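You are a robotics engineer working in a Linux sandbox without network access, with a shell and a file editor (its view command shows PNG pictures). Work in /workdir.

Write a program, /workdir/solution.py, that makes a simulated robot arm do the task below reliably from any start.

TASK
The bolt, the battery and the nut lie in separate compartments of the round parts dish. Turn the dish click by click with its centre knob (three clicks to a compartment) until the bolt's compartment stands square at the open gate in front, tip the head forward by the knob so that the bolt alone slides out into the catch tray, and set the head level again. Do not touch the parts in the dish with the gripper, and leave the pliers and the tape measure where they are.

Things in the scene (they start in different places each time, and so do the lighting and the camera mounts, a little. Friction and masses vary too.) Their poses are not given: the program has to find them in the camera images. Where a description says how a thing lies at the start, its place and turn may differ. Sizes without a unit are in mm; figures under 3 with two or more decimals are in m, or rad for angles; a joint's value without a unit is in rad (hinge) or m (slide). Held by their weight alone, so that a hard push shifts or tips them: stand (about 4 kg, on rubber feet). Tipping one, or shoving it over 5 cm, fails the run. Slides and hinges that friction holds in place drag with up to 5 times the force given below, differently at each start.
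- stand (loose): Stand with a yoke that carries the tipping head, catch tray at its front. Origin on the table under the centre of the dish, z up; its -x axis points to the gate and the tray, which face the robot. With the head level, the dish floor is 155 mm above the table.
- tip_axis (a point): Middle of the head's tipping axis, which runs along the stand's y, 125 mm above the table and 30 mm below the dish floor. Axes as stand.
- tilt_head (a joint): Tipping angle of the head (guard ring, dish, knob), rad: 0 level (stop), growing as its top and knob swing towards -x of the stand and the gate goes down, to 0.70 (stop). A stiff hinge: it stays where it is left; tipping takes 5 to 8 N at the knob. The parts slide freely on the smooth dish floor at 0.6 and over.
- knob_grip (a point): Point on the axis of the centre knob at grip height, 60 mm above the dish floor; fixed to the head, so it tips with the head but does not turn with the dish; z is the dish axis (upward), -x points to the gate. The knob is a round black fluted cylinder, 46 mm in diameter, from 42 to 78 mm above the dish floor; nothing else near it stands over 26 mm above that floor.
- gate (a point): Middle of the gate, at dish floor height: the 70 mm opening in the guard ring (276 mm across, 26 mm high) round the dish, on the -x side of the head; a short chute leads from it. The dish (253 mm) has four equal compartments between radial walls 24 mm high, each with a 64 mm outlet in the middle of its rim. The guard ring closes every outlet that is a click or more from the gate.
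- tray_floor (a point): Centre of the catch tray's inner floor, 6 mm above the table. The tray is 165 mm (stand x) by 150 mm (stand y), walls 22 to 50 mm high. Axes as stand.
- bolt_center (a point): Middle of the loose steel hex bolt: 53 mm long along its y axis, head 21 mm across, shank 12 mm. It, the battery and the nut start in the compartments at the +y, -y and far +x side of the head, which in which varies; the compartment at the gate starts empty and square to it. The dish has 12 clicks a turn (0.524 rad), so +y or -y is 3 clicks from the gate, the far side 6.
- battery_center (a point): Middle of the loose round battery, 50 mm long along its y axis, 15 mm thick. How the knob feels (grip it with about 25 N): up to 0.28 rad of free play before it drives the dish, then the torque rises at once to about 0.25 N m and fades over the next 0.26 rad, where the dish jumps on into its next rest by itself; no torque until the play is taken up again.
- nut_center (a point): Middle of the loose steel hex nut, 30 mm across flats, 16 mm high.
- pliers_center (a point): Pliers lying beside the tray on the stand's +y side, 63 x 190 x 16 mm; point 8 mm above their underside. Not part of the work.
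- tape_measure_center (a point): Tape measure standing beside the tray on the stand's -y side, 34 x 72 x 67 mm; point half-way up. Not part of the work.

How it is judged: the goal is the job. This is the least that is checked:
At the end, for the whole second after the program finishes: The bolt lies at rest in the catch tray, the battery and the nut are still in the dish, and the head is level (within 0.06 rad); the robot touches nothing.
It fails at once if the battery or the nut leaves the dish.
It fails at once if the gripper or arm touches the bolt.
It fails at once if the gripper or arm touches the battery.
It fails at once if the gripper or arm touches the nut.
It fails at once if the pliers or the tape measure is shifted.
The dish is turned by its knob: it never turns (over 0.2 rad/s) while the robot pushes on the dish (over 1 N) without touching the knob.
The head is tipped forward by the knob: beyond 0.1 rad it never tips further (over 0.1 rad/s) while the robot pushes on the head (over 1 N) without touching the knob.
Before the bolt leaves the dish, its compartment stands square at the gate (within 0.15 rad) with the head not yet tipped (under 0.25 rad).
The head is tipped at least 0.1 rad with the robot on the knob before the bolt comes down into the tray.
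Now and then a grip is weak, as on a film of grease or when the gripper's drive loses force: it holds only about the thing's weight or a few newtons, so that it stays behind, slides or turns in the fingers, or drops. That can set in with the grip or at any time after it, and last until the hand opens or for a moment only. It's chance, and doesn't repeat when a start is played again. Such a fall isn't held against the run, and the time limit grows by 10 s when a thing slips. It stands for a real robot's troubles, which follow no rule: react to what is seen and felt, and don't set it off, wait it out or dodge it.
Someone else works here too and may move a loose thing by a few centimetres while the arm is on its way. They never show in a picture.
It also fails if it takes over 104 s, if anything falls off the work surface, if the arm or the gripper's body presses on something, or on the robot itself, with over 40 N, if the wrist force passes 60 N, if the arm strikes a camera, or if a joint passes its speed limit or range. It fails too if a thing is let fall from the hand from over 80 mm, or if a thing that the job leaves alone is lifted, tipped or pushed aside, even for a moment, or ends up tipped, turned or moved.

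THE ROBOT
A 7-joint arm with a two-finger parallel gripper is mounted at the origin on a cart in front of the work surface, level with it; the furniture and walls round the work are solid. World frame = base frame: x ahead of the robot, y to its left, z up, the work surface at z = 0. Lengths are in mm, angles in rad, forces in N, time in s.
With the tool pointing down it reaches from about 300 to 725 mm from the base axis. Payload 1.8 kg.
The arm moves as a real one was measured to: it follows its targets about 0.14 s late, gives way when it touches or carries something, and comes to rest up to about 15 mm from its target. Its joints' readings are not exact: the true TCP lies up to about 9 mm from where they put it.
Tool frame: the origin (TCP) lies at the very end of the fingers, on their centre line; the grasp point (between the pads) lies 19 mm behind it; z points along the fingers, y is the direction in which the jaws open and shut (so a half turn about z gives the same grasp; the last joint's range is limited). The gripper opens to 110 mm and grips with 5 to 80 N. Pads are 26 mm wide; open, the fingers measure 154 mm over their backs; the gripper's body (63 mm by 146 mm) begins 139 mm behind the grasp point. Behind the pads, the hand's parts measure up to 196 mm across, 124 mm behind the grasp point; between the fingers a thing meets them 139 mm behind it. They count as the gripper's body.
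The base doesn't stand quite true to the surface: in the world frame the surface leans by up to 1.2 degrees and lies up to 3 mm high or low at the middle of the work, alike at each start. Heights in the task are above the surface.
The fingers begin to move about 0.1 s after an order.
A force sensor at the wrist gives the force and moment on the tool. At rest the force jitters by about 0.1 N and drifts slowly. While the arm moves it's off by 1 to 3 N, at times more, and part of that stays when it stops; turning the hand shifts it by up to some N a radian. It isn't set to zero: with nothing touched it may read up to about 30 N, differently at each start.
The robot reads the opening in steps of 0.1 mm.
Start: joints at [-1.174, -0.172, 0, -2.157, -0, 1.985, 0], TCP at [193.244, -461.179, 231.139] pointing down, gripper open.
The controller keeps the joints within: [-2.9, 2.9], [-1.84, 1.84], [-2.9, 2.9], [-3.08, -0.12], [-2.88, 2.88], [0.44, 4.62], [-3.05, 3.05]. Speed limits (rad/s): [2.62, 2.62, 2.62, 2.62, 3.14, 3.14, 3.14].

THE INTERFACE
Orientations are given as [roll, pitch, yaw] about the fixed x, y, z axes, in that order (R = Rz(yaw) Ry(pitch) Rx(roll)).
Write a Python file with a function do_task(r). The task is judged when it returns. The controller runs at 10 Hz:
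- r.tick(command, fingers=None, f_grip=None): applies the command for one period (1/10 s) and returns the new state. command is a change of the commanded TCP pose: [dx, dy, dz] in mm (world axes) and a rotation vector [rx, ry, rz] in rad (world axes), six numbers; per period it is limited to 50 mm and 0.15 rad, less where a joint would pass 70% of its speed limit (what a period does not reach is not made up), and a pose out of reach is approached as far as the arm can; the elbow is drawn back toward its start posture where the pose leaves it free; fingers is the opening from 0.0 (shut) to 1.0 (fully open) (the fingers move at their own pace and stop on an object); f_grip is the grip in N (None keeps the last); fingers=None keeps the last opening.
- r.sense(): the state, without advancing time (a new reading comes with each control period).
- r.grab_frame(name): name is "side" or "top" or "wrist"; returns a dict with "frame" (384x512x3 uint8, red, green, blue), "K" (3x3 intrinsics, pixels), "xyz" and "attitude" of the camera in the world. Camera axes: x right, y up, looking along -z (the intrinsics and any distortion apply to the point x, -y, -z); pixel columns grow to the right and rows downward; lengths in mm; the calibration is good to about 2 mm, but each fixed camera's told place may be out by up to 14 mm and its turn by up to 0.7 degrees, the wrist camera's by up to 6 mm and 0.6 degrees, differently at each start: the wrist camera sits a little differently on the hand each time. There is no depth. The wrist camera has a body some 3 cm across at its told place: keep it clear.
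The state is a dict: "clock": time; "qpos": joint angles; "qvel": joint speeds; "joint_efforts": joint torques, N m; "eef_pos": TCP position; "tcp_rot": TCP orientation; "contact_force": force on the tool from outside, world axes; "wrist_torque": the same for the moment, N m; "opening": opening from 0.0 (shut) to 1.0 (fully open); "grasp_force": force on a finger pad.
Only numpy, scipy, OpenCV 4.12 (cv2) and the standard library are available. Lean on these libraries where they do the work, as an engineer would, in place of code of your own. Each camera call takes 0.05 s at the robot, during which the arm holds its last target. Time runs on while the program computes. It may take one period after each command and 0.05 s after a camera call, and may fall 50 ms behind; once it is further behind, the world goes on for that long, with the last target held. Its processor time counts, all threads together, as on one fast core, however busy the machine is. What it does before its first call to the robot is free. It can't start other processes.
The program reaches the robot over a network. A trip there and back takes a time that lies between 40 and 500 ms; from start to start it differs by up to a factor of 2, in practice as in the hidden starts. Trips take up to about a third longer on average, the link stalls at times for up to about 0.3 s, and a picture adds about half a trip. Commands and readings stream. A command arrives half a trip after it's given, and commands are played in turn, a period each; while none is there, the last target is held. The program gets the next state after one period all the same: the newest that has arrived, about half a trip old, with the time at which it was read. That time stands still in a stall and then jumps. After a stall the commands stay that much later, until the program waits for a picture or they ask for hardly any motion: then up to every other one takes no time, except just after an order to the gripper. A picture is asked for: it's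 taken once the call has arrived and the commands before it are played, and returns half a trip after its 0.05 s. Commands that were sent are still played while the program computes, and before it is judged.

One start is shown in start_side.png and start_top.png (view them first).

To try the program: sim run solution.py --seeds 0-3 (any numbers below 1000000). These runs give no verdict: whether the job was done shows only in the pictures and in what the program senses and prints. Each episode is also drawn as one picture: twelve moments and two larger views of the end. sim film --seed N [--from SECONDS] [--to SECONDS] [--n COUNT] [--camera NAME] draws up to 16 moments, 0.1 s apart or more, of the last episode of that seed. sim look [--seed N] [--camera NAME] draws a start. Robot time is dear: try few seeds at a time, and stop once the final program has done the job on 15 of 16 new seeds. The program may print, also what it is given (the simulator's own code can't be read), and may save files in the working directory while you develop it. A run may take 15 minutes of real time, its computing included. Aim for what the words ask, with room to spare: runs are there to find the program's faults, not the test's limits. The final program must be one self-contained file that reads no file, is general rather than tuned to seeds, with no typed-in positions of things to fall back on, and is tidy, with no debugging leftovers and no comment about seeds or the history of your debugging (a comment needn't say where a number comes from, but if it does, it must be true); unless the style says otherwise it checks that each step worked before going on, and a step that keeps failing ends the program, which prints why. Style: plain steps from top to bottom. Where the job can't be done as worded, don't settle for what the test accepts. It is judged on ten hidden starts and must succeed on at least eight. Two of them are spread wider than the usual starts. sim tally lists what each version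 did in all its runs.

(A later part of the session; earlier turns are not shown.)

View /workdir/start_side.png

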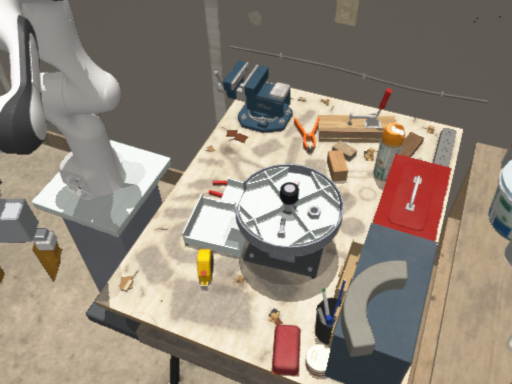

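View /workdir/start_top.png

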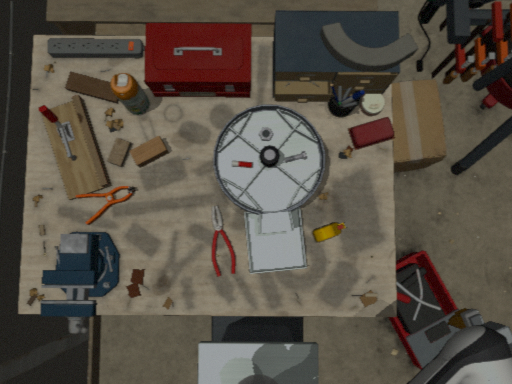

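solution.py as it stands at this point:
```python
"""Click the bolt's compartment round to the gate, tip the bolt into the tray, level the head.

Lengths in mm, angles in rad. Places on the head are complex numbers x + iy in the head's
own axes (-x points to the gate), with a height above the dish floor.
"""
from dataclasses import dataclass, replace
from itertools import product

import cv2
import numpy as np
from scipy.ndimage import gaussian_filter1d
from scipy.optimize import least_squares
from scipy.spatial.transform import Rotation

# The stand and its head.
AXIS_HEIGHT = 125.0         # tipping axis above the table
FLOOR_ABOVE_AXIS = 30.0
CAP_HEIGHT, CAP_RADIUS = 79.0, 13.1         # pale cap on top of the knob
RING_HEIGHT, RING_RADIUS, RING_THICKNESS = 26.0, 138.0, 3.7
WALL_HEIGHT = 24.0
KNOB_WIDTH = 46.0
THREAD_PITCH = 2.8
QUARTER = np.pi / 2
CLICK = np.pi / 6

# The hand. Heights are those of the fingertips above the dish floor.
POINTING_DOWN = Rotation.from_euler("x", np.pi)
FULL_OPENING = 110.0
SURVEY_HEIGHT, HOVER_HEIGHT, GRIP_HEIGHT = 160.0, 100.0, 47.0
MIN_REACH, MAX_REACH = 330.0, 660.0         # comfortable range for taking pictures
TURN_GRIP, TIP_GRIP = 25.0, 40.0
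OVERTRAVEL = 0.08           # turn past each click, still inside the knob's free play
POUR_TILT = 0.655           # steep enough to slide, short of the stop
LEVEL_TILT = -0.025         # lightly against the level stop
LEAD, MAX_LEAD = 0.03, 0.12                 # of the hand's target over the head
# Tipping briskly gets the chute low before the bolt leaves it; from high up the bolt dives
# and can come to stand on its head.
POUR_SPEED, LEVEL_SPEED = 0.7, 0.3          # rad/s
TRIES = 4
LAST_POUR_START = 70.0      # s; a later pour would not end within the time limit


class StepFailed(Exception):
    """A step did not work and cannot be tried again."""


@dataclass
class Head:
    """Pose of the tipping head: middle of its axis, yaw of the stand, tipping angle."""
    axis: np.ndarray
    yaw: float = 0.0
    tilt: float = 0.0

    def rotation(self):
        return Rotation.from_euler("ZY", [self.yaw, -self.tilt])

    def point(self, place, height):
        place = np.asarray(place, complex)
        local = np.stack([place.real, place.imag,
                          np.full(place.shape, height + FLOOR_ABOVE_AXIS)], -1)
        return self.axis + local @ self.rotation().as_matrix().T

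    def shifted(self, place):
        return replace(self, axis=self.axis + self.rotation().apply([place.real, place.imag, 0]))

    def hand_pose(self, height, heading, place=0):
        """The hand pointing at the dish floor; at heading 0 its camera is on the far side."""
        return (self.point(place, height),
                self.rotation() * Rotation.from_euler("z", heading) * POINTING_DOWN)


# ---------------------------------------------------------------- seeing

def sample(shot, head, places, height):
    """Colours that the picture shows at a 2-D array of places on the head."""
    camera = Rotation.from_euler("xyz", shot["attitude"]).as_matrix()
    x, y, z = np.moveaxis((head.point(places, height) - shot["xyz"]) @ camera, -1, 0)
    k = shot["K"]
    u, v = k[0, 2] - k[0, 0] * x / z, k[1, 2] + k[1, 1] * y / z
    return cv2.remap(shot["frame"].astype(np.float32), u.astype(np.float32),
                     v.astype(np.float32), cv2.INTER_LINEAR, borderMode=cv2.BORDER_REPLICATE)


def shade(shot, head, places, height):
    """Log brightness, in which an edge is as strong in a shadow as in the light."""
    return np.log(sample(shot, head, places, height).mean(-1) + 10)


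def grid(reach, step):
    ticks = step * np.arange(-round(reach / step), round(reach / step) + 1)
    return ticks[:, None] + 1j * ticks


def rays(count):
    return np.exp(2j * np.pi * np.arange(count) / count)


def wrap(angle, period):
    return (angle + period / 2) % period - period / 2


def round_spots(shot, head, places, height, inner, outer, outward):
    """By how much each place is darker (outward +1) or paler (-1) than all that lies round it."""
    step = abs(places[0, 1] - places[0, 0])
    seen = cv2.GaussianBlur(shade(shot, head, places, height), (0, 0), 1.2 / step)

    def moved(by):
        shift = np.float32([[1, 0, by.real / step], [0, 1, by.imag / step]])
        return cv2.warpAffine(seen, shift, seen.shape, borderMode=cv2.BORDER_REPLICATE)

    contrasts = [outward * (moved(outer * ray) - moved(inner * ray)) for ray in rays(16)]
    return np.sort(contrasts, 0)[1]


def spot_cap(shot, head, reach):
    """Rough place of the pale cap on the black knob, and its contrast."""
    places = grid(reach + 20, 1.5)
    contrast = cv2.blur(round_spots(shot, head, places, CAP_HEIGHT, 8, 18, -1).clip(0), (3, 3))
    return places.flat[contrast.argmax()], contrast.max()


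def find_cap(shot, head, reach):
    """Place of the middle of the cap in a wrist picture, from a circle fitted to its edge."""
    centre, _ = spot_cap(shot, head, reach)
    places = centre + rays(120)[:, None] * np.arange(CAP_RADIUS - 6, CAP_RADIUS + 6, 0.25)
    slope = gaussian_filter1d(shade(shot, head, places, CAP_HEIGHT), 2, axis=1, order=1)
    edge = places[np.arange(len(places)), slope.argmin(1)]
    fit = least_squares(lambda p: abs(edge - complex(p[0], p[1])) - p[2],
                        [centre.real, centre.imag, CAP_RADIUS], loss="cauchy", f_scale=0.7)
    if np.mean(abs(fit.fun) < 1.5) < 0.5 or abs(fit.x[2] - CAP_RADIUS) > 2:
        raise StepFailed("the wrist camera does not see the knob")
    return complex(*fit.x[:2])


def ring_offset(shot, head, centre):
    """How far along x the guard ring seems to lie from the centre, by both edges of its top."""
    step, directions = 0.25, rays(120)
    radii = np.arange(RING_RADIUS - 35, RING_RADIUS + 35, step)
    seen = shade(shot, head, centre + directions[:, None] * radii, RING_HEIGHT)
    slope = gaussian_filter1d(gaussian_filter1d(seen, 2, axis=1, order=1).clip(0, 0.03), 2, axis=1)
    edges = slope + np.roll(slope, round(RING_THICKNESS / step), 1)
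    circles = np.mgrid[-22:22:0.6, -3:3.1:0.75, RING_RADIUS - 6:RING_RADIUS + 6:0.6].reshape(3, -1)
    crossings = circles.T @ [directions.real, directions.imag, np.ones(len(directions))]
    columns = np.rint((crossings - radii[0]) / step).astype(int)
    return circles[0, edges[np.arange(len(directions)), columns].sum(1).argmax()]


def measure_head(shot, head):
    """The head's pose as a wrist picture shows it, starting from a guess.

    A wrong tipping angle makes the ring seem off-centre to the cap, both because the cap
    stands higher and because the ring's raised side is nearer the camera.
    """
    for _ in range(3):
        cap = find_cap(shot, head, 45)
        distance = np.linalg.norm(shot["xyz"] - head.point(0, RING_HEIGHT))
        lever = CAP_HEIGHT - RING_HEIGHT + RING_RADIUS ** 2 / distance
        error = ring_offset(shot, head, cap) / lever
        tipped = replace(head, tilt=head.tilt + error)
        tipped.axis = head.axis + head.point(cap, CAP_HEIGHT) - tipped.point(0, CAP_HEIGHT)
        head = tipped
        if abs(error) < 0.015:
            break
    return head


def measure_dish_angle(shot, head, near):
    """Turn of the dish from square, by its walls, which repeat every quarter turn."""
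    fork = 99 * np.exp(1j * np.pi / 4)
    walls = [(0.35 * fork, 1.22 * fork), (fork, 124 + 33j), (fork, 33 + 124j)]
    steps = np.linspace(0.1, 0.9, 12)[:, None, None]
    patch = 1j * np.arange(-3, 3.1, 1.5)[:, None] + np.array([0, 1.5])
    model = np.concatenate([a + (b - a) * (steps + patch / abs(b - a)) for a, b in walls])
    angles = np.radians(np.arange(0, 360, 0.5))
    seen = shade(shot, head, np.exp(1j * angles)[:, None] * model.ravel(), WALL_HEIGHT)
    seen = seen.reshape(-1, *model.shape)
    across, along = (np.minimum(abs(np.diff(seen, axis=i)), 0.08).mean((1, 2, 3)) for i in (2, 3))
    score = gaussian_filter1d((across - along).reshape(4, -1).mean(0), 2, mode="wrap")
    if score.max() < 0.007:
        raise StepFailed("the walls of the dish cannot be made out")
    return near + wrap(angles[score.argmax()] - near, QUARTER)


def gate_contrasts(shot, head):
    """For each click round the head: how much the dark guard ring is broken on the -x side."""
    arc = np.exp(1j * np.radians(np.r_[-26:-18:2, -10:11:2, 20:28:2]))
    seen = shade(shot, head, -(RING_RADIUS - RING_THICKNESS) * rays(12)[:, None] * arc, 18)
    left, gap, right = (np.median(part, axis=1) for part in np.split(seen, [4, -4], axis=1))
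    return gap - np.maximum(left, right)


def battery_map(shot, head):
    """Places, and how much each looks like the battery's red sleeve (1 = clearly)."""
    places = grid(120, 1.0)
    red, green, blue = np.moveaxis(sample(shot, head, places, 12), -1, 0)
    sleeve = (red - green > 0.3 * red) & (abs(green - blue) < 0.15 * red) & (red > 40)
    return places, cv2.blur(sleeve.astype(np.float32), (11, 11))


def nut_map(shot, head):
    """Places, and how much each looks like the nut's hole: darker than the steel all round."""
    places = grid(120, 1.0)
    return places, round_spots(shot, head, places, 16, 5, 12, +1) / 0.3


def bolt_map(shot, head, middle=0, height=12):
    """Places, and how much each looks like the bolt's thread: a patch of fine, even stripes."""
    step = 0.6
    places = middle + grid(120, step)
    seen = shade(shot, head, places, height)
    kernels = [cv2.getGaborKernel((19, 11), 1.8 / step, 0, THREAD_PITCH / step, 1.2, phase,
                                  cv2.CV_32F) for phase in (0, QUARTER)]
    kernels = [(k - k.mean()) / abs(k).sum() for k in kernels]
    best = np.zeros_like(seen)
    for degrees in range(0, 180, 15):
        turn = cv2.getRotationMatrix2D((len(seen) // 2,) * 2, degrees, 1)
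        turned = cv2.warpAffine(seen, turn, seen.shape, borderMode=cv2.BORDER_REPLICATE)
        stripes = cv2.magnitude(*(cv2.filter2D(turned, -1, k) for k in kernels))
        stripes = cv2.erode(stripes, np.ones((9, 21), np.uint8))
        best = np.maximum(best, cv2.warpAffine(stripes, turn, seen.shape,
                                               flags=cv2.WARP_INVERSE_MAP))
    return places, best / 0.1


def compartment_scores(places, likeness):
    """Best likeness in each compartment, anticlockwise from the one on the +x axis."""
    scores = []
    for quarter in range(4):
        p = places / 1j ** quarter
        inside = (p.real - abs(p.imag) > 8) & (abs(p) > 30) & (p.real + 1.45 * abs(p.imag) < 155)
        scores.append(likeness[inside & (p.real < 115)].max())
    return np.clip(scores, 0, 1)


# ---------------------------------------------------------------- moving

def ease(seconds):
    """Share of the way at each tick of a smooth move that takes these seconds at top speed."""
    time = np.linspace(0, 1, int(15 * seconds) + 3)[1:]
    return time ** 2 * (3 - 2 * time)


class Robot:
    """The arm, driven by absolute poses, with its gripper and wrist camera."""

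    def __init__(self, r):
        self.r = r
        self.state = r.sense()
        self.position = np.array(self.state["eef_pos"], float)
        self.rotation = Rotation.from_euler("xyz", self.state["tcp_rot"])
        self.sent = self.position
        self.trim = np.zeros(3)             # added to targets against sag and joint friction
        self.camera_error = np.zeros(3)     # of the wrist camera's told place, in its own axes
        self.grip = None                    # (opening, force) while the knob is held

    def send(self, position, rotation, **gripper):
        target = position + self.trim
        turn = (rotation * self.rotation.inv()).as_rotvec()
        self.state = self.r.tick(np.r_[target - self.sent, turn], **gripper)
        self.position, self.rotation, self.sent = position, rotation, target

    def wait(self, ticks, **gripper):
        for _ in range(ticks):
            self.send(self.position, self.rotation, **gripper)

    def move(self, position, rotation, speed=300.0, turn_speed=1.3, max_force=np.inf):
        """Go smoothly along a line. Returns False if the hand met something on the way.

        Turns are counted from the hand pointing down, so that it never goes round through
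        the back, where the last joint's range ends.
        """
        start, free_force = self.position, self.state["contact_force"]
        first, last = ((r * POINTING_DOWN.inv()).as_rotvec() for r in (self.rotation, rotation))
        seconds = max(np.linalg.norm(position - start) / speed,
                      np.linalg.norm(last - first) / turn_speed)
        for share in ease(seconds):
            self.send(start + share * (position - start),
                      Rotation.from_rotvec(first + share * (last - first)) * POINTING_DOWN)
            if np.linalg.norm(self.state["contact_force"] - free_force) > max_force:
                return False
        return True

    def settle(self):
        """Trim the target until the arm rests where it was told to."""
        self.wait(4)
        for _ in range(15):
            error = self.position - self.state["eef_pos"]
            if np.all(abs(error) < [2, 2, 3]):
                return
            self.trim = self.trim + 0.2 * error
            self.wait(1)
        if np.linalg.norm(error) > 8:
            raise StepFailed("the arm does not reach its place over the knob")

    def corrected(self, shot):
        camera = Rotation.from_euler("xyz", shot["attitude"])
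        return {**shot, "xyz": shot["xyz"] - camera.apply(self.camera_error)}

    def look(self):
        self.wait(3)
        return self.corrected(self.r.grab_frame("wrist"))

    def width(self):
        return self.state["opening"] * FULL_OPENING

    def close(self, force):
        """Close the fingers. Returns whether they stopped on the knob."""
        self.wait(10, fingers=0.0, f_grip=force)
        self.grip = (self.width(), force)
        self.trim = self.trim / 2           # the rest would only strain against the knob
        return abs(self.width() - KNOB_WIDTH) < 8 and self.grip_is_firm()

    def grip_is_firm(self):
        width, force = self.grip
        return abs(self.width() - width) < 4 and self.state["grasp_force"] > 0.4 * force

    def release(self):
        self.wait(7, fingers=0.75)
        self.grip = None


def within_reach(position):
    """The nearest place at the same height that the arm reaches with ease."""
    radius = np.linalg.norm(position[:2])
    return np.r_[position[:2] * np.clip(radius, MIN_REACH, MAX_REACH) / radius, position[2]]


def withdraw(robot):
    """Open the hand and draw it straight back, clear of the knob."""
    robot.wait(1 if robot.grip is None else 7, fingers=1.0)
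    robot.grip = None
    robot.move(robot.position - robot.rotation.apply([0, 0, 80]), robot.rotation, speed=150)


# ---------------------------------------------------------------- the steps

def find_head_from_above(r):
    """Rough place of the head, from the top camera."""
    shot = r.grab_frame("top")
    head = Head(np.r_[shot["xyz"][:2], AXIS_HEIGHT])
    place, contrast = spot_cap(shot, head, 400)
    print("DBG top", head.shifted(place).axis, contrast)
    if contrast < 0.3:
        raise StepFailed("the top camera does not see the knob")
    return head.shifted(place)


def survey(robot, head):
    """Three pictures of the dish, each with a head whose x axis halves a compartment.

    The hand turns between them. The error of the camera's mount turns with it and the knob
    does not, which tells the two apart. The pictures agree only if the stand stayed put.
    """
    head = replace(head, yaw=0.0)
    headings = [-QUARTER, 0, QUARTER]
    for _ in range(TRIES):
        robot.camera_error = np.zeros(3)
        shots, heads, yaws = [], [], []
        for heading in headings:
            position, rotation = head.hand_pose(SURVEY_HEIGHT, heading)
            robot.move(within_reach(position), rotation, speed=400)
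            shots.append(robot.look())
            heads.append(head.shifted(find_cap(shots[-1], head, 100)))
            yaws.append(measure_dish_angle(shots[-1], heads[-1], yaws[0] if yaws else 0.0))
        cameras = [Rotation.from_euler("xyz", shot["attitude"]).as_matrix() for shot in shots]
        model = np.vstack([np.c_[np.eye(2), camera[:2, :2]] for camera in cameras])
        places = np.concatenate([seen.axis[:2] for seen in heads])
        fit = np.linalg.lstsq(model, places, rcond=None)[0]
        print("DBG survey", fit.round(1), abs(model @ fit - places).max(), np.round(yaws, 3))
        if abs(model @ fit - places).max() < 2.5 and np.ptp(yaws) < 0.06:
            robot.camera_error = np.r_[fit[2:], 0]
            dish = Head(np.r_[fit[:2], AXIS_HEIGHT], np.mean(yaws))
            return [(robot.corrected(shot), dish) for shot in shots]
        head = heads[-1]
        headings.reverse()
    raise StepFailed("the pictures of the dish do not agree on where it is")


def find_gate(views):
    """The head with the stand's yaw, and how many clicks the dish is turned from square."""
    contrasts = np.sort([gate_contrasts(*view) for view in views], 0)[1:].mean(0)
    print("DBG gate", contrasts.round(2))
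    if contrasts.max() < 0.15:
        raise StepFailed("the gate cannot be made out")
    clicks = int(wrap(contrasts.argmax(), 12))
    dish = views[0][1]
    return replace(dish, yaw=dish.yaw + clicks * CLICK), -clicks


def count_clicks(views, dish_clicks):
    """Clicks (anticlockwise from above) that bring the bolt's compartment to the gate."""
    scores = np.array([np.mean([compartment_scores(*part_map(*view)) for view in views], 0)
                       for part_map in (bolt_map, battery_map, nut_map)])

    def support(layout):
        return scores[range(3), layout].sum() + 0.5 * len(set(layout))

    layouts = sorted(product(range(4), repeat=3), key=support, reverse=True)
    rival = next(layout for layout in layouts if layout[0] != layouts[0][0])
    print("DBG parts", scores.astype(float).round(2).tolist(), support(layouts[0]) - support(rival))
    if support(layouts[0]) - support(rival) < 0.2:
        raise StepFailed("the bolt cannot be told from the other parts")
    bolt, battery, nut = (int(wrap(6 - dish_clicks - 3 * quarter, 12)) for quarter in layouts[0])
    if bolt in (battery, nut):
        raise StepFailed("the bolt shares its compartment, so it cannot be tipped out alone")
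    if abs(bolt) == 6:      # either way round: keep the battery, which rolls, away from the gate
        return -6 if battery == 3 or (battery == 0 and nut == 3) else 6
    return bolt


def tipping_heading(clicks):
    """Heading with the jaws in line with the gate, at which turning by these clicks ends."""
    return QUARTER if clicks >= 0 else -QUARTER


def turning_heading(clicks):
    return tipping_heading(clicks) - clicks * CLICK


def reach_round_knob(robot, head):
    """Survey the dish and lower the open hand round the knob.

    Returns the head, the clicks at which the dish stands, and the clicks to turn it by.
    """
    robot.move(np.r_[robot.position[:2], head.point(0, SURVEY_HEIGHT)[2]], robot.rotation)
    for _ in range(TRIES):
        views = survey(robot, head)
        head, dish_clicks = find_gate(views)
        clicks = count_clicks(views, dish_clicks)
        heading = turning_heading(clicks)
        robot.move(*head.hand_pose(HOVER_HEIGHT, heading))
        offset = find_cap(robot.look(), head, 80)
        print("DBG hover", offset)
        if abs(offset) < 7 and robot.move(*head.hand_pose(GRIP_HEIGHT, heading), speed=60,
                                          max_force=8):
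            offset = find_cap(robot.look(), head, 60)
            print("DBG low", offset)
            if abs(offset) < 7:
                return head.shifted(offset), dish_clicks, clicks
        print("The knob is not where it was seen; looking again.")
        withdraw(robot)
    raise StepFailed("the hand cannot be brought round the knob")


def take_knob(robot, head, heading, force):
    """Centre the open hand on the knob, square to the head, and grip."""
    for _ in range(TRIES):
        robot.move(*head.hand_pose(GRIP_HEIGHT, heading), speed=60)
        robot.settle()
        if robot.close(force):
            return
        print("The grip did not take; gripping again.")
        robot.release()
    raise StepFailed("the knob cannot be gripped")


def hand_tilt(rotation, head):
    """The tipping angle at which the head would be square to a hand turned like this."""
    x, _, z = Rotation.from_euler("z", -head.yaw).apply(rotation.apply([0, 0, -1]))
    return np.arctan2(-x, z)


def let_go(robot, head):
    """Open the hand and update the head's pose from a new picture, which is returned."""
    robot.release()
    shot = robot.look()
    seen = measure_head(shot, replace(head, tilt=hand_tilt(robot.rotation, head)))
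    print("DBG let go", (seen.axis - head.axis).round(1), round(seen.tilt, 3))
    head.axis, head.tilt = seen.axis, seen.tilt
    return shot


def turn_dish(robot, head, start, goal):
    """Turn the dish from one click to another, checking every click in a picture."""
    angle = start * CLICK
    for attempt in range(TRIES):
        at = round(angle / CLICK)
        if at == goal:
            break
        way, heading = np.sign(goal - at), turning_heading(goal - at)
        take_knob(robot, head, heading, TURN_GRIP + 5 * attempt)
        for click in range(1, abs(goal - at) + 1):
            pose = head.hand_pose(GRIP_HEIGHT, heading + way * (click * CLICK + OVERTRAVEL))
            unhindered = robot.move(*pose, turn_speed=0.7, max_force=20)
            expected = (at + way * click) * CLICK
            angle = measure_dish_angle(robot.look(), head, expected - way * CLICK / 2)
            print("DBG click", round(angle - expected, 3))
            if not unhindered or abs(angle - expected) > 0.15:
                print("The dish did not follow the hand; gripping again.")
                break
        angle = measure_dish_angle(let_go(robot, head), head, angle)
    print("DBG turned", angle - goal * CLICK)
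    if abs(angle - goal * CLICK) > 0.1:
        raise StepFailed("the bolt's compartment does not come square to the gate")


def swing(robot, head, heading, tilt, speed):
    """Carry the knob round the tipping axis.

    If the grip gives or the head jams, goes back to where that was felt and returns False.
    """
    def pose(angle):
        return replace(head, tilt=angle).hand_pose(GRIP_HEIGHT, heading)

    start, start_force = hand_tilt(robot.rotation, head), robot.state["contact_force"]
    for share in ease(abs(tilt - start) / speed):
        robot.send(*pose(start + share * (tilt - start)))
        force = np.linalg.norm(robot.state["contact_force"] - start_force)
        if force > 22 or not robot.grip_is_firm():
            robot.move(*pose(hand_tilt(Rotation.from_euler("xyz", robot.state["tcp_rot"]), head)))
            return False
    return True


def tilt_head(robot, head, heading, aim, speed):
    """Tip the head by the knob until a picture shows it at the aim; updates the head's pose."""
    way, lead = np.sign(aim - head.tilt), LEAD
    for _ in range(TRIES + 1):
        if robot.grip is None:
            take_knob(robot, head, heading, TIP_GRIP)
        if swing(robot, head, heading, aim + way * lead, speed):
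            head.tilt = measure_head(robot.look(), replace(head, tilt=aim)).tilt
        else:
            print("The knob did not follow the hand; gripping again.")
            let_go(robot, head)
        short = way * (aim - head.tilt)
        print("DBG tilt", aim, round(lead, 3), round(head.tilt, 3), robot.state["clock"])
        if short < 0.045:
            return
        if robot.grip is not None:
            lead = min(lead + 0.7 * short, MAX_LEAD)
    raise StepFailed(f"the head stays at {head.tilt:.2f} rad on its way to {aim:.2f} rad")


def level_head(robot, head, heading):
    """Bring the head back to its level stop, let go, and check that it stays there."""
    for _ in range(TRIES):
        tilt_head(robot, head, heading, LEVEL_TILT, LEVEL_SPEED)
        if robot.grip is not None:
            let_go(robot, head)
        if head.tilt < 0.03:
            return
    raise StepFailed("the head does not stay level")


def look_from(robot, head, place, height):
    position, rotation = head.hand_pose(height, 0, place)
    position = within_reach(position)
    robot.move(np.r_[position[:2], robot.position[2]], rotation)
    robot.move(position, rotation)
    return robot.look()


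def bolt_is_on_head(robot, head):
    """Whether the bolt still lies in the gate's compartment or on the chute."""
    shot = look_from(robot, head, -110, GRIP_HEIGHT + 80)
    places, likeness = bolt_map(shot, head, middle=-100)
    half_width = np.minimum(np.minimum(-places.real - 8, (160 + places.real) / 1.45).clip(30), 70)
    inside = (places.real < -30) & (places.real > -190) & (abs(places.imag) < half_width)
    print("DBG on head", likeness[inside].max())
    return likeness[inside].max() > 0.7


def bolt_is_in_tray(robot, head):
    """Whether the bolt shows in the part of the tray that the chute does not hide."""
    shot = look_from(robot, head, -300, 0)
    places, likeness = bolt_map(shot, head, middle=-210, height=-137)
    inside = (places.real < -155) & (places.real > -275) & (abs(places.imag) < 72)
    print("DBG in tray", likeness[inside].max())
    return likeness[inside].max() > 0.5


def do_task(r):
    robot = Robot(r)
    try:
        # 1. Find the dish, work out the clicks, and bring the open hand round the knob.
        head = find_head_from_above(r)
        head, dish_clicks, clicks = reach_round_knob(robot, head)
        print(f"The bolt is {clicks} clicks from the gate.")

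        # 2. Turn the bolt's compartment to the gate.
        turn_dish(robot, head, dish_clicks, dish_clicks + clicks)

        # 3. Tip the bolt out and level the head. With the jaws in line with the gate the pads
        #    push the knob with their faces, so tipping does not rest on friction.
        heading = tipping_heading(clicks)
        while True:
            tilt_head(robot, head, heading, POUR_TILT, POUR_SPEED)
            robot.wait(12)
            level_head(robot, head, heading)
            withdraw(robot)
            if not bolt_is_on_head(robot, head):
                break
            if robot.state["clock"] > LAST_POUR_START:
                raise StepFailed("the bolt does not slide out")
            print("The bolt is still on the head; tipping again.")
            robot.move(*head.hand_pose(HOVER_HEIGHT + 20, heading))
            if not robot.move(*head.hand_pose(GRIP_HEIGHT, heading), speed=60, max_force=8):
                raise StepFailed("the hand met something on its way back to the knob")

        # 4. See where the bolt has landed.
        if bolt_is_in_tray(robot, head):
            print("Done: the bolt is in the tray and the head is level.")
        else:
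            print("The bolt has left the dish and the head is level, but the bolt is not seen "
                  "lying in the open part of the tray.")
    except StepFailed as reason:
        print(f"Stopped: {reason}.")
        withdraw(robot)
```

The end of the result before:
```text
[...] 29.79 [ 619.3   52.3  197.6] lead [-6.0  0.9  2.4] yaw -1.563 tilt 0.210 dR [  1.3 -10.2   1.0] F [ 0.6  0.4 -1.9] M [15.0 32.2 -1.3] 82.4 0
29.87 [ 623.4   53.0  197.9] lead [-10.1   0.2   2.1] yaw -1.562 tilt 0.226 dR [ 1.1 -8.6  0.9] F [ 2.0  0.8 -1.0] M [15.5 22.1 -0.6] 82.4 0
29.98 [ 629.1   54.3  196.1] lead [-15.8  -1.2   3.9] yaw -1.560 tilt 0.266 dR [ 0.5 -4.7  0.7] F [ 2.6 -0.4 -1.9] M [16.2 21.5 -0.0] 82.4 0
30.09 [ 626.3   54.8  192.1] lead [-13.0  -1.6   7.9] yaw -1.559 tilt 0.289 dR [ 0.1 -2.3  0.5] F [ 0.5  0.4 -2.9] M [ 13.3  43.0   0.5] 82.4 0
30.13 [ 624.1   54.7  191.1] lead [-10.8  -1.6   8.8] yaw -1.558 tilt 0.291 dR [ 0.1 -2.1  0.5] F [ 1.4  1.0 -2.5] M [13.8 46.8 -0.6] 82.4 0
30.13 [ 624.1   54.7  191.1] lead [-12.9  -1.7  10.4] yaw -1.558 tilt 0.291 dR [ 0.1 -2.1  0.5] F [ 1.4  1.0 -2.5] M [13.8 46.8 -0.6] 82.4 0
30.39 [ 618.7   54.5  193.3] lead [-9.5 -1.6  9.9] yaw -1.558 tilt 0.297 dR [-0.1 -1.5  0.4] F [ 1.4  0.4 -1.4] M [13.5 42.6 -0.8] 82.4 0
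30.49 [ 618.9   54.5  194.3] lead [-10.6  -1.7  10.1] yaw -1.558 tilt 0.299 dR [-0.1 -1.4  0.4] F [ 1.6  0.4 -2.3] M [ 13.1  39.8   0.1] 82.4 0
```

```bash
cd /workdir; cp solution.py dbg_version.py; python3 - <<'E'
s=open('solution.py').read()
def rep(a,b):
    global s
    assert s.count(a)==1,a
    s=s.replace(a,b)
s=''.join(l for l in s.splitlines(True) if '"DBG' not in l)
rep("def take_knob(robot, head, heading, force):","def take_knob(robot, head, heading, force, turn_speed=1.3):")
rep("robot.move(*head.hand_pose(GRIP_HEIGHT, heading), speed=60)\n","robot.move(*head.hand_pose(GRIP_HEIGHT, heading), speed=60, turn_speed=turn_speed)\n")
rep("take_knob(robot, head, heading, TIP_GRIP)","take_knob(robot, head, heading, TIP_GRIP, turn_speed=LEVEL_SPEED)")
rep("look_from(robot, head, -300, 0)","look_from(robot, head, -300, RING_HEIGHT + 14)")
rep('''    half_width = np.minimum(np.minimum(-places.real - 8, (160 + places.real) / 1.45).clip(30), 70)
    inside = (places.real < -30) & (places.real > -190) & (abs(places.imag) < half_width)
    return likeness[inside].max() > 0.7''','''    chute = (places.real < -100) & (places.real > -190) & (abs(places.imag) < 30)
    return likeness[in_compartment(places, 2) | chute].max() > 0.7''')
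i=s.index("def compartment_scores");j=s.index("# ---------------------------------------------------------------- moving")
s=s[:i]+'''def in_compartment(places, quarter):
    """Which places lie clear of the walls in a compartment, counted anticlockwise from +x."""
    turned = places / 1j ** quarter
    x, y = turned.real, abs(turned.imag)
    return (x - y > 8) & (x + 1.45 * y < 155) & (x < 115) & (abs(places) > 30)


def compartment_scores(places, likeness):
    return np.clip([likeness[in_compartment(places, quarter)].max() for quarter in range(4)], 0, 1)


'''+s[j:]
rep('''def look_from(robot, head, place, height):
''','''def look_from(robot, head, place, height):
    """A picture from over a place in front of the knob, reached across first and then down."""
''')
rep('''    def support(layout):
''','''    def support(layout):    # the parts are expected in separate compartments
''')
rep('print(f"The bolt is {clicks} clicks from the gate.")','print(f"Clicks to bring the bolt to the gate: {clicks:+d}.")')
rep('''print("Done: the bolt is in the tray and the head is level.")''','''print(f"Done: the bolt lies in the tray and the head is at {head.tilt:.2f} rad.")''')
open('solution.py','w').write(s)
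E
awk 'length>100' solution.py; cat solution.py
```

```text
"""Click the bolt's compartment round to the gate, tip the bolt into the tray, level the head.

Lengths in mm, angles in rad. Places on the head are complex numbers x + iy in the head's
own axes (-x points to the gate), with a height above the dish floor.
"""
from dataclasses import dataclass, replace
from itertools import product

import cv2
import numpy as np
from scipy.ndimage import gaussian_filter1d
from scipy.optimize import least_squares
from scipy.spatial.transform import Rotation

# The stand and its head.
AXIS_HEIGHT = 125.0         # tipping axis above the table
FLOOR_ABOVE_AXIS = 30.0
CAP_HEIGHT, CAP_RADIUS = 79.0, 13.1         # pale cap on top of the knob
RING_HEIGHT, RING_RADIUS, RING_THICKNESS = 26.0, 138.0, 3.7
WALL_HEIGHT = 24.0
KNOB_WIDTH = 46.0
THREAD_PITCH = 2.8
QUARTER = np.pi / 2
CLICK = np.pi / 6

# The hand. Heights are those of the fingertips above the dish floor.
POINTING_DOWN = Rotation.from_euler("x", np.pi)
FULL_OPENING = 110.0
SURVEY_HEIGHT, HOVER_HEIGHT, GRIP_HEIGHT = 160.0, 100.0, 47.0
MIN_REACH, MAX_REACH = 330.0, 660.0         # comfortable range for taking pictures
TURN_GRIP, TIP_GRIP = 25.0, 40.0
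OVERTRAVEL = 0.08           # turn past each click, still inside the knob's free play
POUR_TILT = 0.655           # steep enough to slide, short of the stop
LEVEL_TILT = -0.025         # lightly against the level stop
LEAD, MAX_LEAD = 0.03, 0.12                 # of the hand's target over the head
# Tipping briskly gets the chute low before the bolt leaves it; from high up the bolt dives
# and can come to stand on its head.
POUR_SPEED, LEVEL_SPEED = 0.7, 0.3          # rad/s
TRIES = 4
LAST_POUR_START = 70.0      # s; a later pour would not end within the time limit


class StepFailed(Exception):
    """A step did not work and cannot be tried again."""


@dataclass
class Head:
    """Pose of the tipping head: middle of its axis, yaw of the stand, tipping angle."""
    axis: np.ndarray
    yaw: float = 0.0
    tilt: float = 0.0

    def rotation(self):
        return Rotation.from_euler("ZY", [self.yaw, -self.tilt])

    def point(self, place, height):
        place = np.asarray(place, complex)
        local = np.stack([place.real, place.imag,
                          np.full(place.shape, height + FLOOR_ABOVE_AXIS)], -1)
        return self.axis + local @ self.rotation().as_matrix().T

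    def shifted(self, place):
        return replace(self, axis=self.axis + self.rotation().apply([place.real, place.imag, 0]))

    def hand_pose(self, height, heading, place=0):
        """The hand pointing at the dish floor; at heading 0 its camera is on the far side."""
        return (self.point(place, height),
                self.rotation() * Rotation.from_euler("z", heading) * POINTING_DOWN)


# ---------------------------------------------------------------- seeing

def sample(shot, head, places, height):
    """Colours that the picture shows at a 2-D array of places on the head."""
    camera = Rotation.from_euler("xyz", shot["attitude"]).as_matrix()
    x, y, z = np.moveaxis((head.point(places, height) - shot["xyz"]) @ camera, -1, 0)
    k = shot["K"]
    u, v = k[0, 2] - k[0, 0] * x / z, k[1, 2] + k[1, 1] * y / z
    return cv2.remap(shot["frame"].astype(np.float32), u.astype(np.float32),
                     v.astype(np.float32), cv2.INTER_LINEAR, borderMode=cv2.BORDER_REPLICATE)


def shade(shot, head, places, height):
    """Log brightness, in which an edge is as strong in a shadow as in the light."""
    return np.log(sample(shot, head, places, height).mean(-1) + 10)


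def grid(reach, step):
    ticks = step * np.arange(-round(reach / step), round(reach / step) + 1)
    return ticks[:, None] + 1j * ticks


def rays(count):
    return np.exp(2j * np.pi * np.arange(count) / count)


def wrap(angle, period):
    return (angle + period / 2) % period - period / 2


def round_spots(shot, head, places, height, inner, outer, outward):
    """By how much each place is darker (outward +1) or paler (-1) than all that lies round it."""
    step = abs(places[0, 1] - places[0, 0])
    seen = cv2.GaussianBlur(shade(shot, head, places, height), (0, 0), 1.2 / step)

    def moved(by):
        shift = np.float32([[1, 0, by.real / step], [0, 1, by.imag / step]])
        return cv2.warpAffine(seen, shift, seen.shape, borderMode=cv2.BORDER_REPLICATE)

    contrasts = [outward * (moved(outer * ray) - moved(inner * ray)) for ray in rays(16)]
    return np.sort(contrasts, 0)[1]


def spot_cap(shot, head, reach):
    """Rough place of the pale cap on the black knob, and its contrast."""
    places = grid(reach + 20, 1.5)
    contrast = cv2.blur(round_spots(shot, head, places, CAP_HEIGHT, 8, 18, -1).clip(0), (3, 3))
    return places.flat[contrast.argmax()], contrast.max()


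def find_cap(shot, head, reach):
    """Place of the middle of the cap in a wrist picture, from a circle fitted to its edge."""
    centre, _ = spot_cap(shot, head, reach)
    places = centre + rays(120)[:, None] * np.arange(CAP_RADIUS - 6, CAP_RADIUS + 6, 0.25)
    slope = gaussian_filter1d(shade(shot, head, places, CAP_HEIGHT), 2, axis=1, order=1)
    edge = places[np.arange(len(places)), slope.argmin(1)]
    fit = least_squares(lambda p: abs(edge - complex(p[0], p[1])) - p[2],
                        [centre.real, centre.imag, CAP_RADIUS], loss="cauchy", f_scale=0.7)
    if np.mean(abs(fit.fun) < 1.5) < 0.5 or abs(fit.x[2] - CAP_RADIUS) > 2:
        raise StepFailed("the wrist camera does not see the knob")
    return complex(*fit.x[:2])


def ring_offset(shot, head, centre):
    """How far along x the guard ring seems to lie from the centre, by both edges of its top."""
    step, directions = 0.25, rays(120)
    radii = np.arange(RING_RADIUS - 35, RING_RADIUS + 35, step)
    seen = shade(shot, head, centre + directions[:, None] * radii, RING_HEIGHT)
    slope = gaussian_filter1d(gaussian_filter1d(seen, 2, axis=1, order=1).clip(0, 0.03), 2, axis=1)
    edges = slope + np.roll(slope, round(RING_THICKNESS / step), 1)
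    circles = np.mgrid[-22:22:0.6, -3:3.1:0.75, RING_RADIUS - 6:RING_RADIUS + 6:0.6].reshape(3, -1)
    crossings = circles.T @ [directions.real, directions.imag, np.ones(len(directions))]
    columns = np.rint((crossings - radii[0]) / step).astype(int)
    return circles[0, edges[np.arange(len(directions)), columns].sum(1).argmax()]


def measure_head(shot, head):
    """The head's pose as a wrist picture shows it, starting from a guess.

    A wrong tipping angle makes the ring seem off-centre to the cap, both because the cap
    stands higher and because the ring's raised side is nearer the camera.
    """
    for _ in range(3):
        cap = find_cap(shot, head, 45)
        distance = np.linalg.norm(shot["xyz"] - head.point(0, RING_HEIGHT))
        lever = CAP_HEIGHT - RING_HEIGHT + RING_RADIUS ** 2 / distance
        error = ring_offset(shot, head, cap) / lever
        tipped = replace(head, tilt=head.tilt + error)
        tipped.axis = head.axis + head.point(cap, CAP_HEIGHT) - tipped.point(0, CAP_HEIGHT)
        head = tipped
        if abs(error) < 0.015:
            break
    return head


def measure_dish_angle(shot, head, near):
    """Turn of the dish from square, by its walls, which repeat every quarter turn."""
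    fork = 99 * np.exp(1j * np.pi / 4)
    walls = [(0.35 * fork, 1.22 * fork), (fork, 124 + 33j), (fork, 33 + 124j)]
    steps = np.linspace(0.1, 0.9, 12)[:, None, None]
    patch = 1j * np.arange(-3, 3.1, 1.5)[:, None] + np.array([0, 1.5])
    model = np.concatenate([a + (b - a) * (steps + patch / abs(b - a)) for a, b in walls])
    angles = np.radians(np.arange(0, 360, 0.5))
    seen = shade(shot, head, np.exp(1j * angles)[:, None] * model.ravel(), WALL_HEIGHT)
    seen = seen.reshape(-1, *model.shape)
    across, along = (np.minimum(abs(np.diff(seen, axis=i)), 0.08).mean((1, 2, 3)) for i in (2, 3))
    score = gaussian_filter1d((across - along).reshape(4, -1).mean(0), 2, mode="wrap")
    if score.max() < 0.007:
        raise StepFailed("the walls of the dish cannot be made out")
    return near + wrap(angles[score.argmax()] - near, QUARTER)


def gate_contrasts(shot, head):
    """For each click round the head: how much the dark guard ring is broken on the -x side."""
    arc = np.exp(1j * np.radians(np.r_[-26:-18:2, -10:11:2, 20:28:2]))
    seen = shade(shot, head, -(RING_RADIUS - RING_THICKNESS) * rays(12)[:, None] * arc, 18)
    left, gap, right = (np.median(part, axis=1) for part in np.split(seen, [4, -4], axis=1))
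    return gap - np.maximum(left, right)


def battery_map(shot, head):
    """Places, and how much each looks like the battery's red sleeve (1 = clearly)."""
    places = grid(120, 1.0)
    red, green, blue = np.moveaxis(sample(shot, head, places, 12), -1, 0)
    sleeve = (red - green > 0.3 * red) & (abs(green - blue) < 0.15 * red) & (red > 40)
    return places, cv2.blur(sleeve.astype(np.float32), (11, 11))


def nut_map(shot, head):
    """Places, and how much each looks like the nut's hole: darker than the steel all round."""
    places = grid(120, 1.0)
    return places, round_spots(shot, head, places, 16, 5, 12, +1) / 0.3


def bolt_map(shot, head, middle=0, height=12):
    """Places, and how much each looks like the bolt's thread: a patch of fine, even stripes."""
    step = 0.6
    places = middle + grid(120, step)
    seen = shade(shot, head, places, height)
    kernels = [cv2.getGaborKernel((19, 11), 1.8 / step, 0, THREAD_PITCH / step, 1.2, phase,
                                  cv2.CV_32F) for phase in (0, QUARTER)]
    kernels = [(k - k.mean()) / abs(k).sum() for k in kernels]
    best = np.zeros_like(seen)
    for degrees in range(0, 180, 15):
        turn = cv2.getRotationMatrix2D((len(seen) // 2,) * 2, degrees, 1)
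        turned = cv2.warpAffine(seen, turn, seen.shape, borderMode=cv2.BORDER_REPLICATE)
        stripes = cv2.magnitude(*(cv2.filter2D(turned, -1, k) for k in kernels))
        stripes = cv2.erode(stripes, np.ones((9, 21), np.uint8))
        best = np.maximum(best, cv2.warpAffine(stripes, turn, seen.shape,
                                               flags=cv2.WARP_INVERSE_MAP))
    return places, best / 0.1


def in_compartment(places, quarter):
    """Which places lie clear of the walls in a compartment, counted anticlockwise from +x."""
    turned = places / 1j ** quarter
    x, y = turned.real, abs(turned.imag)
    return (x - y > 8) & (x + 1.45 * y < 155) & (x < 115) & (abs(places) > 30)


def compartment_scores(places, likeness):
    return np.clip([likeness[in_compartment(places, quarter)].max() for quarter in range(4)], 0, 1)


# ---------------------------------------------------------------- moving

def ease(seconds):
    """Share of the way at each tick of a smooth move that takes these seconds at top speed."""
    time = np.linspace(0, 1, int(15 * seconds) + 3)[1:]
    return time ** 2 * (3 - 2 * time)


class Robot:
    """The arm, driven by absolute poses, with its gripper and wrist camera."""

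    def __init__(self, r):
        self.r = r
        self.state = r.sense()
        self.position = np.array(self.state["eef_pos"], float)
        self.rotation = Rotation.from_euler("xyz", self.state["tcp_rot"])
        self.sent = self.position
        self.trim = np.zeros(3)             # added to targets against sag and joint friction
        self.camera_error = np.zeros(3)     # of the wrist camera's told place, in its own axes
        self.grip = None                    # (opening, force) while the knob is held

    def send(self, position, rotation, **gripper):
        target = position + self.trim
        turn = (rotation * self.rotation.inv()).as_rotvec()
        self.state = self.r.tick(np.r_[target - self.sent, turn], **gripper)
        self.position, self.rotation, self.sent = position, rotation, target

    def wait(self, ticks, **gripper):
        for _ in range(ticks):
            self.send(self.position, self.rotation, **gripper)

    def move(self, position, rotation, speed=300.0, turn_speed=1.3, max_force=np.inf):
        """Go smoothly along a line. Returns False if the hand met something on the way.

        Turns are counted from the hand pointing down, so that it never goes round through
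        the back, where the last joint's range ends.
        """
        start, free_force = self.position, self.state["contact_force"]
        first, last = ((r * POINTING_DOWN.inv()).as_rotvec() for r in (self.rotation, rotation))
        seconds = max(np.linalg.norm(position - start) / speed,
                      np.linalg.norm(last - first) / turn_speed)
        for share in ease(seconds):
            self.send(start + share * (position - start),
                      Rotation.from_rotvec(first + share * (last - first)) * POINTING_DOWN)
            if np.linalg.norm(self.state["contact_force"] - free_force) > max_force:
                return False
        return True

    def settle(self):
        """Trim the target until the arm rests where it was told to."""
        self.wait(4)
        for _ in range(15):
            error = self.position - self.state["eef_pos"]
            if np.all(abs(error) < [2, 2, 3]):
                return
            self.trim = self.trim + 0.2 * error
            self.wait(1)
        if np.linalg.norm(error) > 8:
            raise StepFailed("the arm does not reach its place over the knob")

    def corrected(self, shot):
        camera = Rotation.from_euler("xyz", shot["attitude"])
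        return {**shot, "xyz": shot["xyz"] - camera.apply(self.camera_error)}

    def look(self):
        self.wait(3)
        return self.corrected(self.r.grab_frame("wrist"))

    def width(self):
        return self.state["opening"] * FULL_OPENING

    def close(self, force):
        """Close the fingers. Returns whether they stopped on the knob."""
        self.wait(10, fingers=0.0, f_grip=force)
        self.grip = (self.width(), force)
        self.trim = self.trim / 2           # the rest would only strain against the knob
        return abs(self.width() - KNOB_WIDTH) < 8 and self.grip_is_firm()

    def grip_is_firm(self):
        width, force = self.grip
        return abs(self.width() - width) < 4 and self.state["grasp_force"] > 0.4 * force

    def release(self):
        self.wait(7, fingers=0.75)
        self.grip = None


def within_reach(position):
    """The nearest place at the same height that the arm reaches with ease."""
    radius = np.linalg.norm(position[:2])
    return np.r_[position[:2] * np.clip(radius, MIN_REACH, MAX_REACH) / radius, position[2]]


def withdraw(robot):
    """Open the hand and draw it straight back, clear of the knob."""
    robot.wait(1 if robot.grip is None else 7, fingers=1.0)
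    robot.grip = None
    robot.move(robot.position - robot.rotation.apply([0, 0, 80]), robot.rotation, speed=150)


# ---------------------------------------------------------------- the steps

def find_head_from_above(r):
    """Rough place of the head, from the top camera."""
    shot = r.grab_frame("top")
    head = Head(np.r_[shot["xyz"][:2], AXIS_HEIGHT])
    place, contrast = spot_cap(shot, head, 400)
    if contrast < 0.3:
        raise StepFailed("the top camera does not see the knob")
    return head.shifted(place)


def survey(robot, head):
    """Three pictures of the dish, each with a head whose x axis halves a compartment.

    The hand turns between them. The error of the camera's mount turns with it and the knob
    does not, which tells the two apart. The pictures agree only if the stand stayed put.
    """
    head = replace(head, yaw=0.0)
    headings = [-QUARTER, 0, QUARTER]
    for _ in range(TRIES):
        robot.camera_error = np.zeros(3)
        shots, heads, yaws = [], [], []
        for heading in headings:
            position, rotation = head.hand_pose(SURVEY_HEIGHT, heading)
            robot.move(within_reach(position), rotation, speed=400)
            shots.append(robot.look())
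            heads.append(head.shifted(find_cap(shots[-1], head, 100)))
            yaws.append(measure_dish_angle(shots[-1], heads[-1], yaws[0] if yaws else 0.0))
        cameras = [Rotation.from_euler("xyz", shot["attitude"]).as_matrix() for shot in shots]
        model = np.vstack([np.c_[np.eye(2), camera[:2, :2]] for camera in cameras])
        places = np.concatenate([seen.axis[:2] for seen in heads])
        fit = np.linalg.lstsq(model, places, rcond=None)[0]
        if abs(model @ fit - places).max() < 2.5 and np.ptp(yaws) < 0.06:
            robot.camera_error = np.r_[fit[2:], 0]
            dish = Head(np.r_[fit[:2], AXIS_HEIGHT], np.mean(yaws))
            return [(robot.corrected(shot), dish) for shot in shots]
        head = heads[-1]
        headings.reverse()
    raise StepFailed("the pictures of the dish do not agree on where it is")


def find_gate(views):
    """The head with the stand's yaw, and how many clicks the dish is turned from square."""
    contrasts = np.sort([gate_contrasts(*view) for view in views], 0)[1:].mean(0)
    if contrasts.max() < 0.15:
        raise StepFailed("the gate cannot be made out")
    clicks = int(wrap(contrasts.argmax(), 12))
    dish = views[0][1]
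    return replace(dish, yaw=dish.yaw + clicks * CLICK), -clicks


def count_clicks(views, dish_clicks):
    """Clicks (anticlockwise from above) that bring the bolt's compartment to the gate."""
    scores = np.array([np.mean([compartment_scores(*part_map(*view)) for view in views], 0)
                       for part_map in (bolt_map, battery_map, nut_map)])

    def support(layout):    # the parts are expected in separate compartments
        return scores[range(3), layout].sum() + 0.5 * len(set(layout))

    layouts = sorted(product(range(4), repeat=3), key=support, reverse=True)
    rival = next(layout for layout in layouts if layout[0] != layouts[0][0])
    if support(layouts[0]) - support(rival) < 0.2:
        raise StepFailed("the bolt cannot be told from the other parts")
    bolt, battery, nut = (int(wrap(6 - dish_clicks - 3 * quarter, 12)) for quarter in layouts[0])
    if bolt in (battery, nut):
        raise StepFailed("the bolt shares its compartment, so it cannot be tipped out alone")
    if abs(bolt) == 6:      # either way round: keep the battery, which rolls, away from the gate
        return -6 if battery == 3 or (battery == 0 and nut == 3) else 6
    return bolt


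def tipping_heading(clicks):
    """Heading with the jaws in line with the gate, at which turning by these clicks ends."""
    return QUARTER if clicks >= 0 else -QUARTER


def turning_heading(clicks):
    return tipping_heading(clicks) - clicks * CLICK


def reach_round_knob(robot, head):
    """Survey the dish and lower the open hand round the knob.

    Returns the head, the clicks at which the dish stands, and the clicks to turn it by.
    """
    robot.move(np.r_[robot.position[:2], head.point(0, SURVEY_HEIGHT)[2]], robot.rotation)
    for _ in range(TRIES):
        views = survey(robot, head)
        head, dish_clicks = find_gate(views)
        clicks = count_clicks(views, dish_clicks)
        heading = turning_heading(clicks)
        robot.move(*head.hand_pose(HOVER_HEIGHT, heading))
        offset = find_cap(robot.look(), head, 80)
        if abs(offset) < 7 and robot.move(*head.hand_pose(GRIP_HEIGHT, heading), speed=60,
                                          max_force=8):
            offset = find_cap(robot.look(), head, 60)
            if abs(offset) < 7:
                return head.shifted(offset), dish_clicks, clicks
        print("The knob is not where it was seen; looking again.")
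        withdraw(robot)
    raise StepFailed("the hand cannot be brought round the knob")


def take_knob(robot, head, heading, force, turn_speed=1.3):
    """Centre the open hand on the knob, square to the head, and grip."""
    for _ in range(TRIES):
        robot.move(*head.hand_pose(GRIP_HEIGHT, heading), speed=60, turn_speed=turn_speed)
        robot.settle()
        if robot.close(force):
            return
        print("The grip did not take; gripping again.")
        robot.release()
    raise StepFailed("the knob cannot be gripped")


def hand_tilt(rotation, head):
    """The tipping angle at which the head would be square to a hand turned like this."""
    x, _, z = Rotation.from_euler("z", -head.yaw).apply(rotation.apply([0, 0, -1]))
    return np.arctan2(-x, z)


def let_go(robot, head):
    """Open the hand and update the head's pose from a new picture, which is returned."""
    robot.release()
    shot = robot.look()
    seen = measure_head(shot, replace(head, tilt=hand_tilt(robot.rotation, head)))
    head.axis, head.tilt = seen.axis, seen.tilt
    return shot


def turn_dish(robot, head, start, goal):
    """Turn the dish from one click to another, checking every click in a picture."""
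    angle = start * CLICK
    for attempt in range(TRIES):
        at = round(angle / CLICK)
        if at == goal:
            break
        way, heading = np.sign(goal - at), turning_heading(goal - at)
        take_knob(robot, head, heading, TURN_GRIP + 5 * attempt)
        for click in range(1, abs(goal - at) + 1):
            pose = head.hand_pose(GRIP_HEIGHT, heading + way * (click * CLICK + OVERTRAVEL))
            unhindered = robot.move(*pose, turn_speed=0.7, max_force=20)
            expected = (at + way * click) * CLICK
            angle = measure_dish_angle(robot.look(), head, expected - way * CLICK / 2)
            if not unhindered or abs(angle - expected) > 0.15:
                print("The dish did not follow the hand; gripping again.")
                break
        angle = measure_dish_angle(let_go(robot, head), head, angle)
    if abs(angle - goal * CLICK) > 0.1:
        raise StepFailed("the bolt's compartment does not come square to the gate")


def swing(robot, head, heading, tilt, speed):
    """Carry the knob round the tipping axis.

    If the grip gives or the head jams, goes back to where that was felt and returns False.
    """
    def pose(angle):
        return replace(head, tilt=angle).hand_pose(GRIP_HEIGHT, heading)

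    start, start_force = hand_tilt(robot.rotation, head), robot.state["contact_force"]
    for share in ease(abs(tilt - start) / speed):
        robot.send(*pose(start + share * (tilt - start)))
        force = np.linalg.norm(robot.state["contact_force"] - start_force)
        if force > 22 or not robot.grip_is_firm():
            robot.move(*pose(hand_tilt(Rotation.from_euler("xyz", robot.state["tcp_rot"]), head)))
            return False
    return True


def tilt_head(robot, head, heading, aim, speed):
    """Tip the head by the knob until a picture shows it at the aim; updates the head's pose."""
    way, lead = np.sign(aim - head.tilt), LEAD
    for _ in range(TRIES + 1):
        if robot.grip is None:
            take_knob(robot, head, heading, TIP_GRIP, turn_speed=LEVEL_SPEED)
        if swing(robot, head, heading, aim + way * lead, speed):
            head.tilt = measure_head(robot.look(), replace(head, tilt=aim)).tilt
        else:
            print("The knob did not follow the hand; gripping again.")
            let_go(robot, head)
        short = way * (aim - head.tilt)
        if short < 0.045:
            return
        if robot.grip is not None:
            lead = min(lead + 0.7 * short, MAX_LEAD)
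    raise StepFailed(f"the head stays at {head.tilt:.2f} rad on its way to {aim:.2f} rad")


def level_head(robot, head, heading):
    """Bring the head back to its level stop, let go, and check that it stays there."""
    for _ in range(TRIES):
        tilt_head(robot, head, heading, LEVEL_TILT, LEVEL_SPEED)
        if robot.grip is not None:
            let_go(robot, head)
        if head.tilt < 0.03:
            return
    raise StepFailed("the head does not stay level")


def look_from(robot, head, place, height):
    """A picture from over a place in front of the knob, reached across first and then down."""
    position, rotation = head.hand_pose(height, 0, place)
    position = within_reach(position)
    robot.move(np.r_[position[:2], robot.position[2]], rotation)
    robot.move(position, rotation)
    return robot.look()


def bolt_is_on_head(robot, head):
    """Whether the bolt still lies in the gate's compartment or on the chute."""
    shot = look_from(robot, head, -110, GRIP_HEIGHT + 80)
    places, likeness = bolt_map(shot, head, middle=-100)
    chute = (places.real < -100) & (places.real > -190) & (abs(places.imag) < 30)
    return likeness[in_compartment(places, 2) | chute].max() > 0.7


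def bolt_is_in_tray(robot, head):
    """Whether the bolt shows in the part of the tray that the chute does not hide."""
    shot = look_from(robot, head, -300, RING_HEIGHT + 14)
    places, likeness = bolt_map(shot, head, middle=-210, height=-137)
    inside = (places.real < -155) & (places.real > -275) & (abs(places.imag) < 72)
    return likeness[inside].max() > 0.5


def do_task(r):
    robot = Robot(r)
    try:
        # 1. Find the dish, work out the clicks, and bring the open hand round the knob.
        head = find_head_from_above(r)
        head, dish_clicks, clicks = reach_round_knob(robot, head)
        print(f"Clicks to bring the bolt to the gate: {clicks:+d}.")

        # 2. Turn the bolt's compartment to the gate.
        turn_dish(robot, head, dish_clicks, dish_clicks + clicks)

        # 3. Tip the bolt out and level the head. With the jaws in line with the gate the pads
        #    push the knob with their faces, so tipping does not rest on friction.
        heading = tipping_heading(clicks)
        while True:
            tilt_head(robot, head, heading, POUR_TILT, POUR_SPEED)
            robot.wait(12)
            level_head(robot, head, heading)
            withdraw(robot)
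            if not bolt_is_on_head(robot, head):
                break
            if robot.state["clock"] > LAST_POUR_START:
                raise StepFailed("the bolt does not slide out")
            print("The bolt is still on the head; tipping again.")
            robot.move(*head.hand_pose(HOVER_HEIGHT + 20, heading))
            if not robot.move(*head.hand_pose(GRIP_HEIGHT, heading), speed=60, max_force=8):
                raise StepFailed("the hand met something on its way back to the knob")

        # 4. See where the bolt has landed.
        if bolt_is_in_tray(robot, head):
            print(f"Done: the bolt lies in the tray and the head is at {head.tilt:.2f} rad.")
        else:
            print("The bolt has left the dish and the head is level, but the bolt is not seen "
                  "lying in the open part of the tray.")
    except StepFailed as reason:
        print(f"Stopped: {reason}.")
        withdraw(robot)
```

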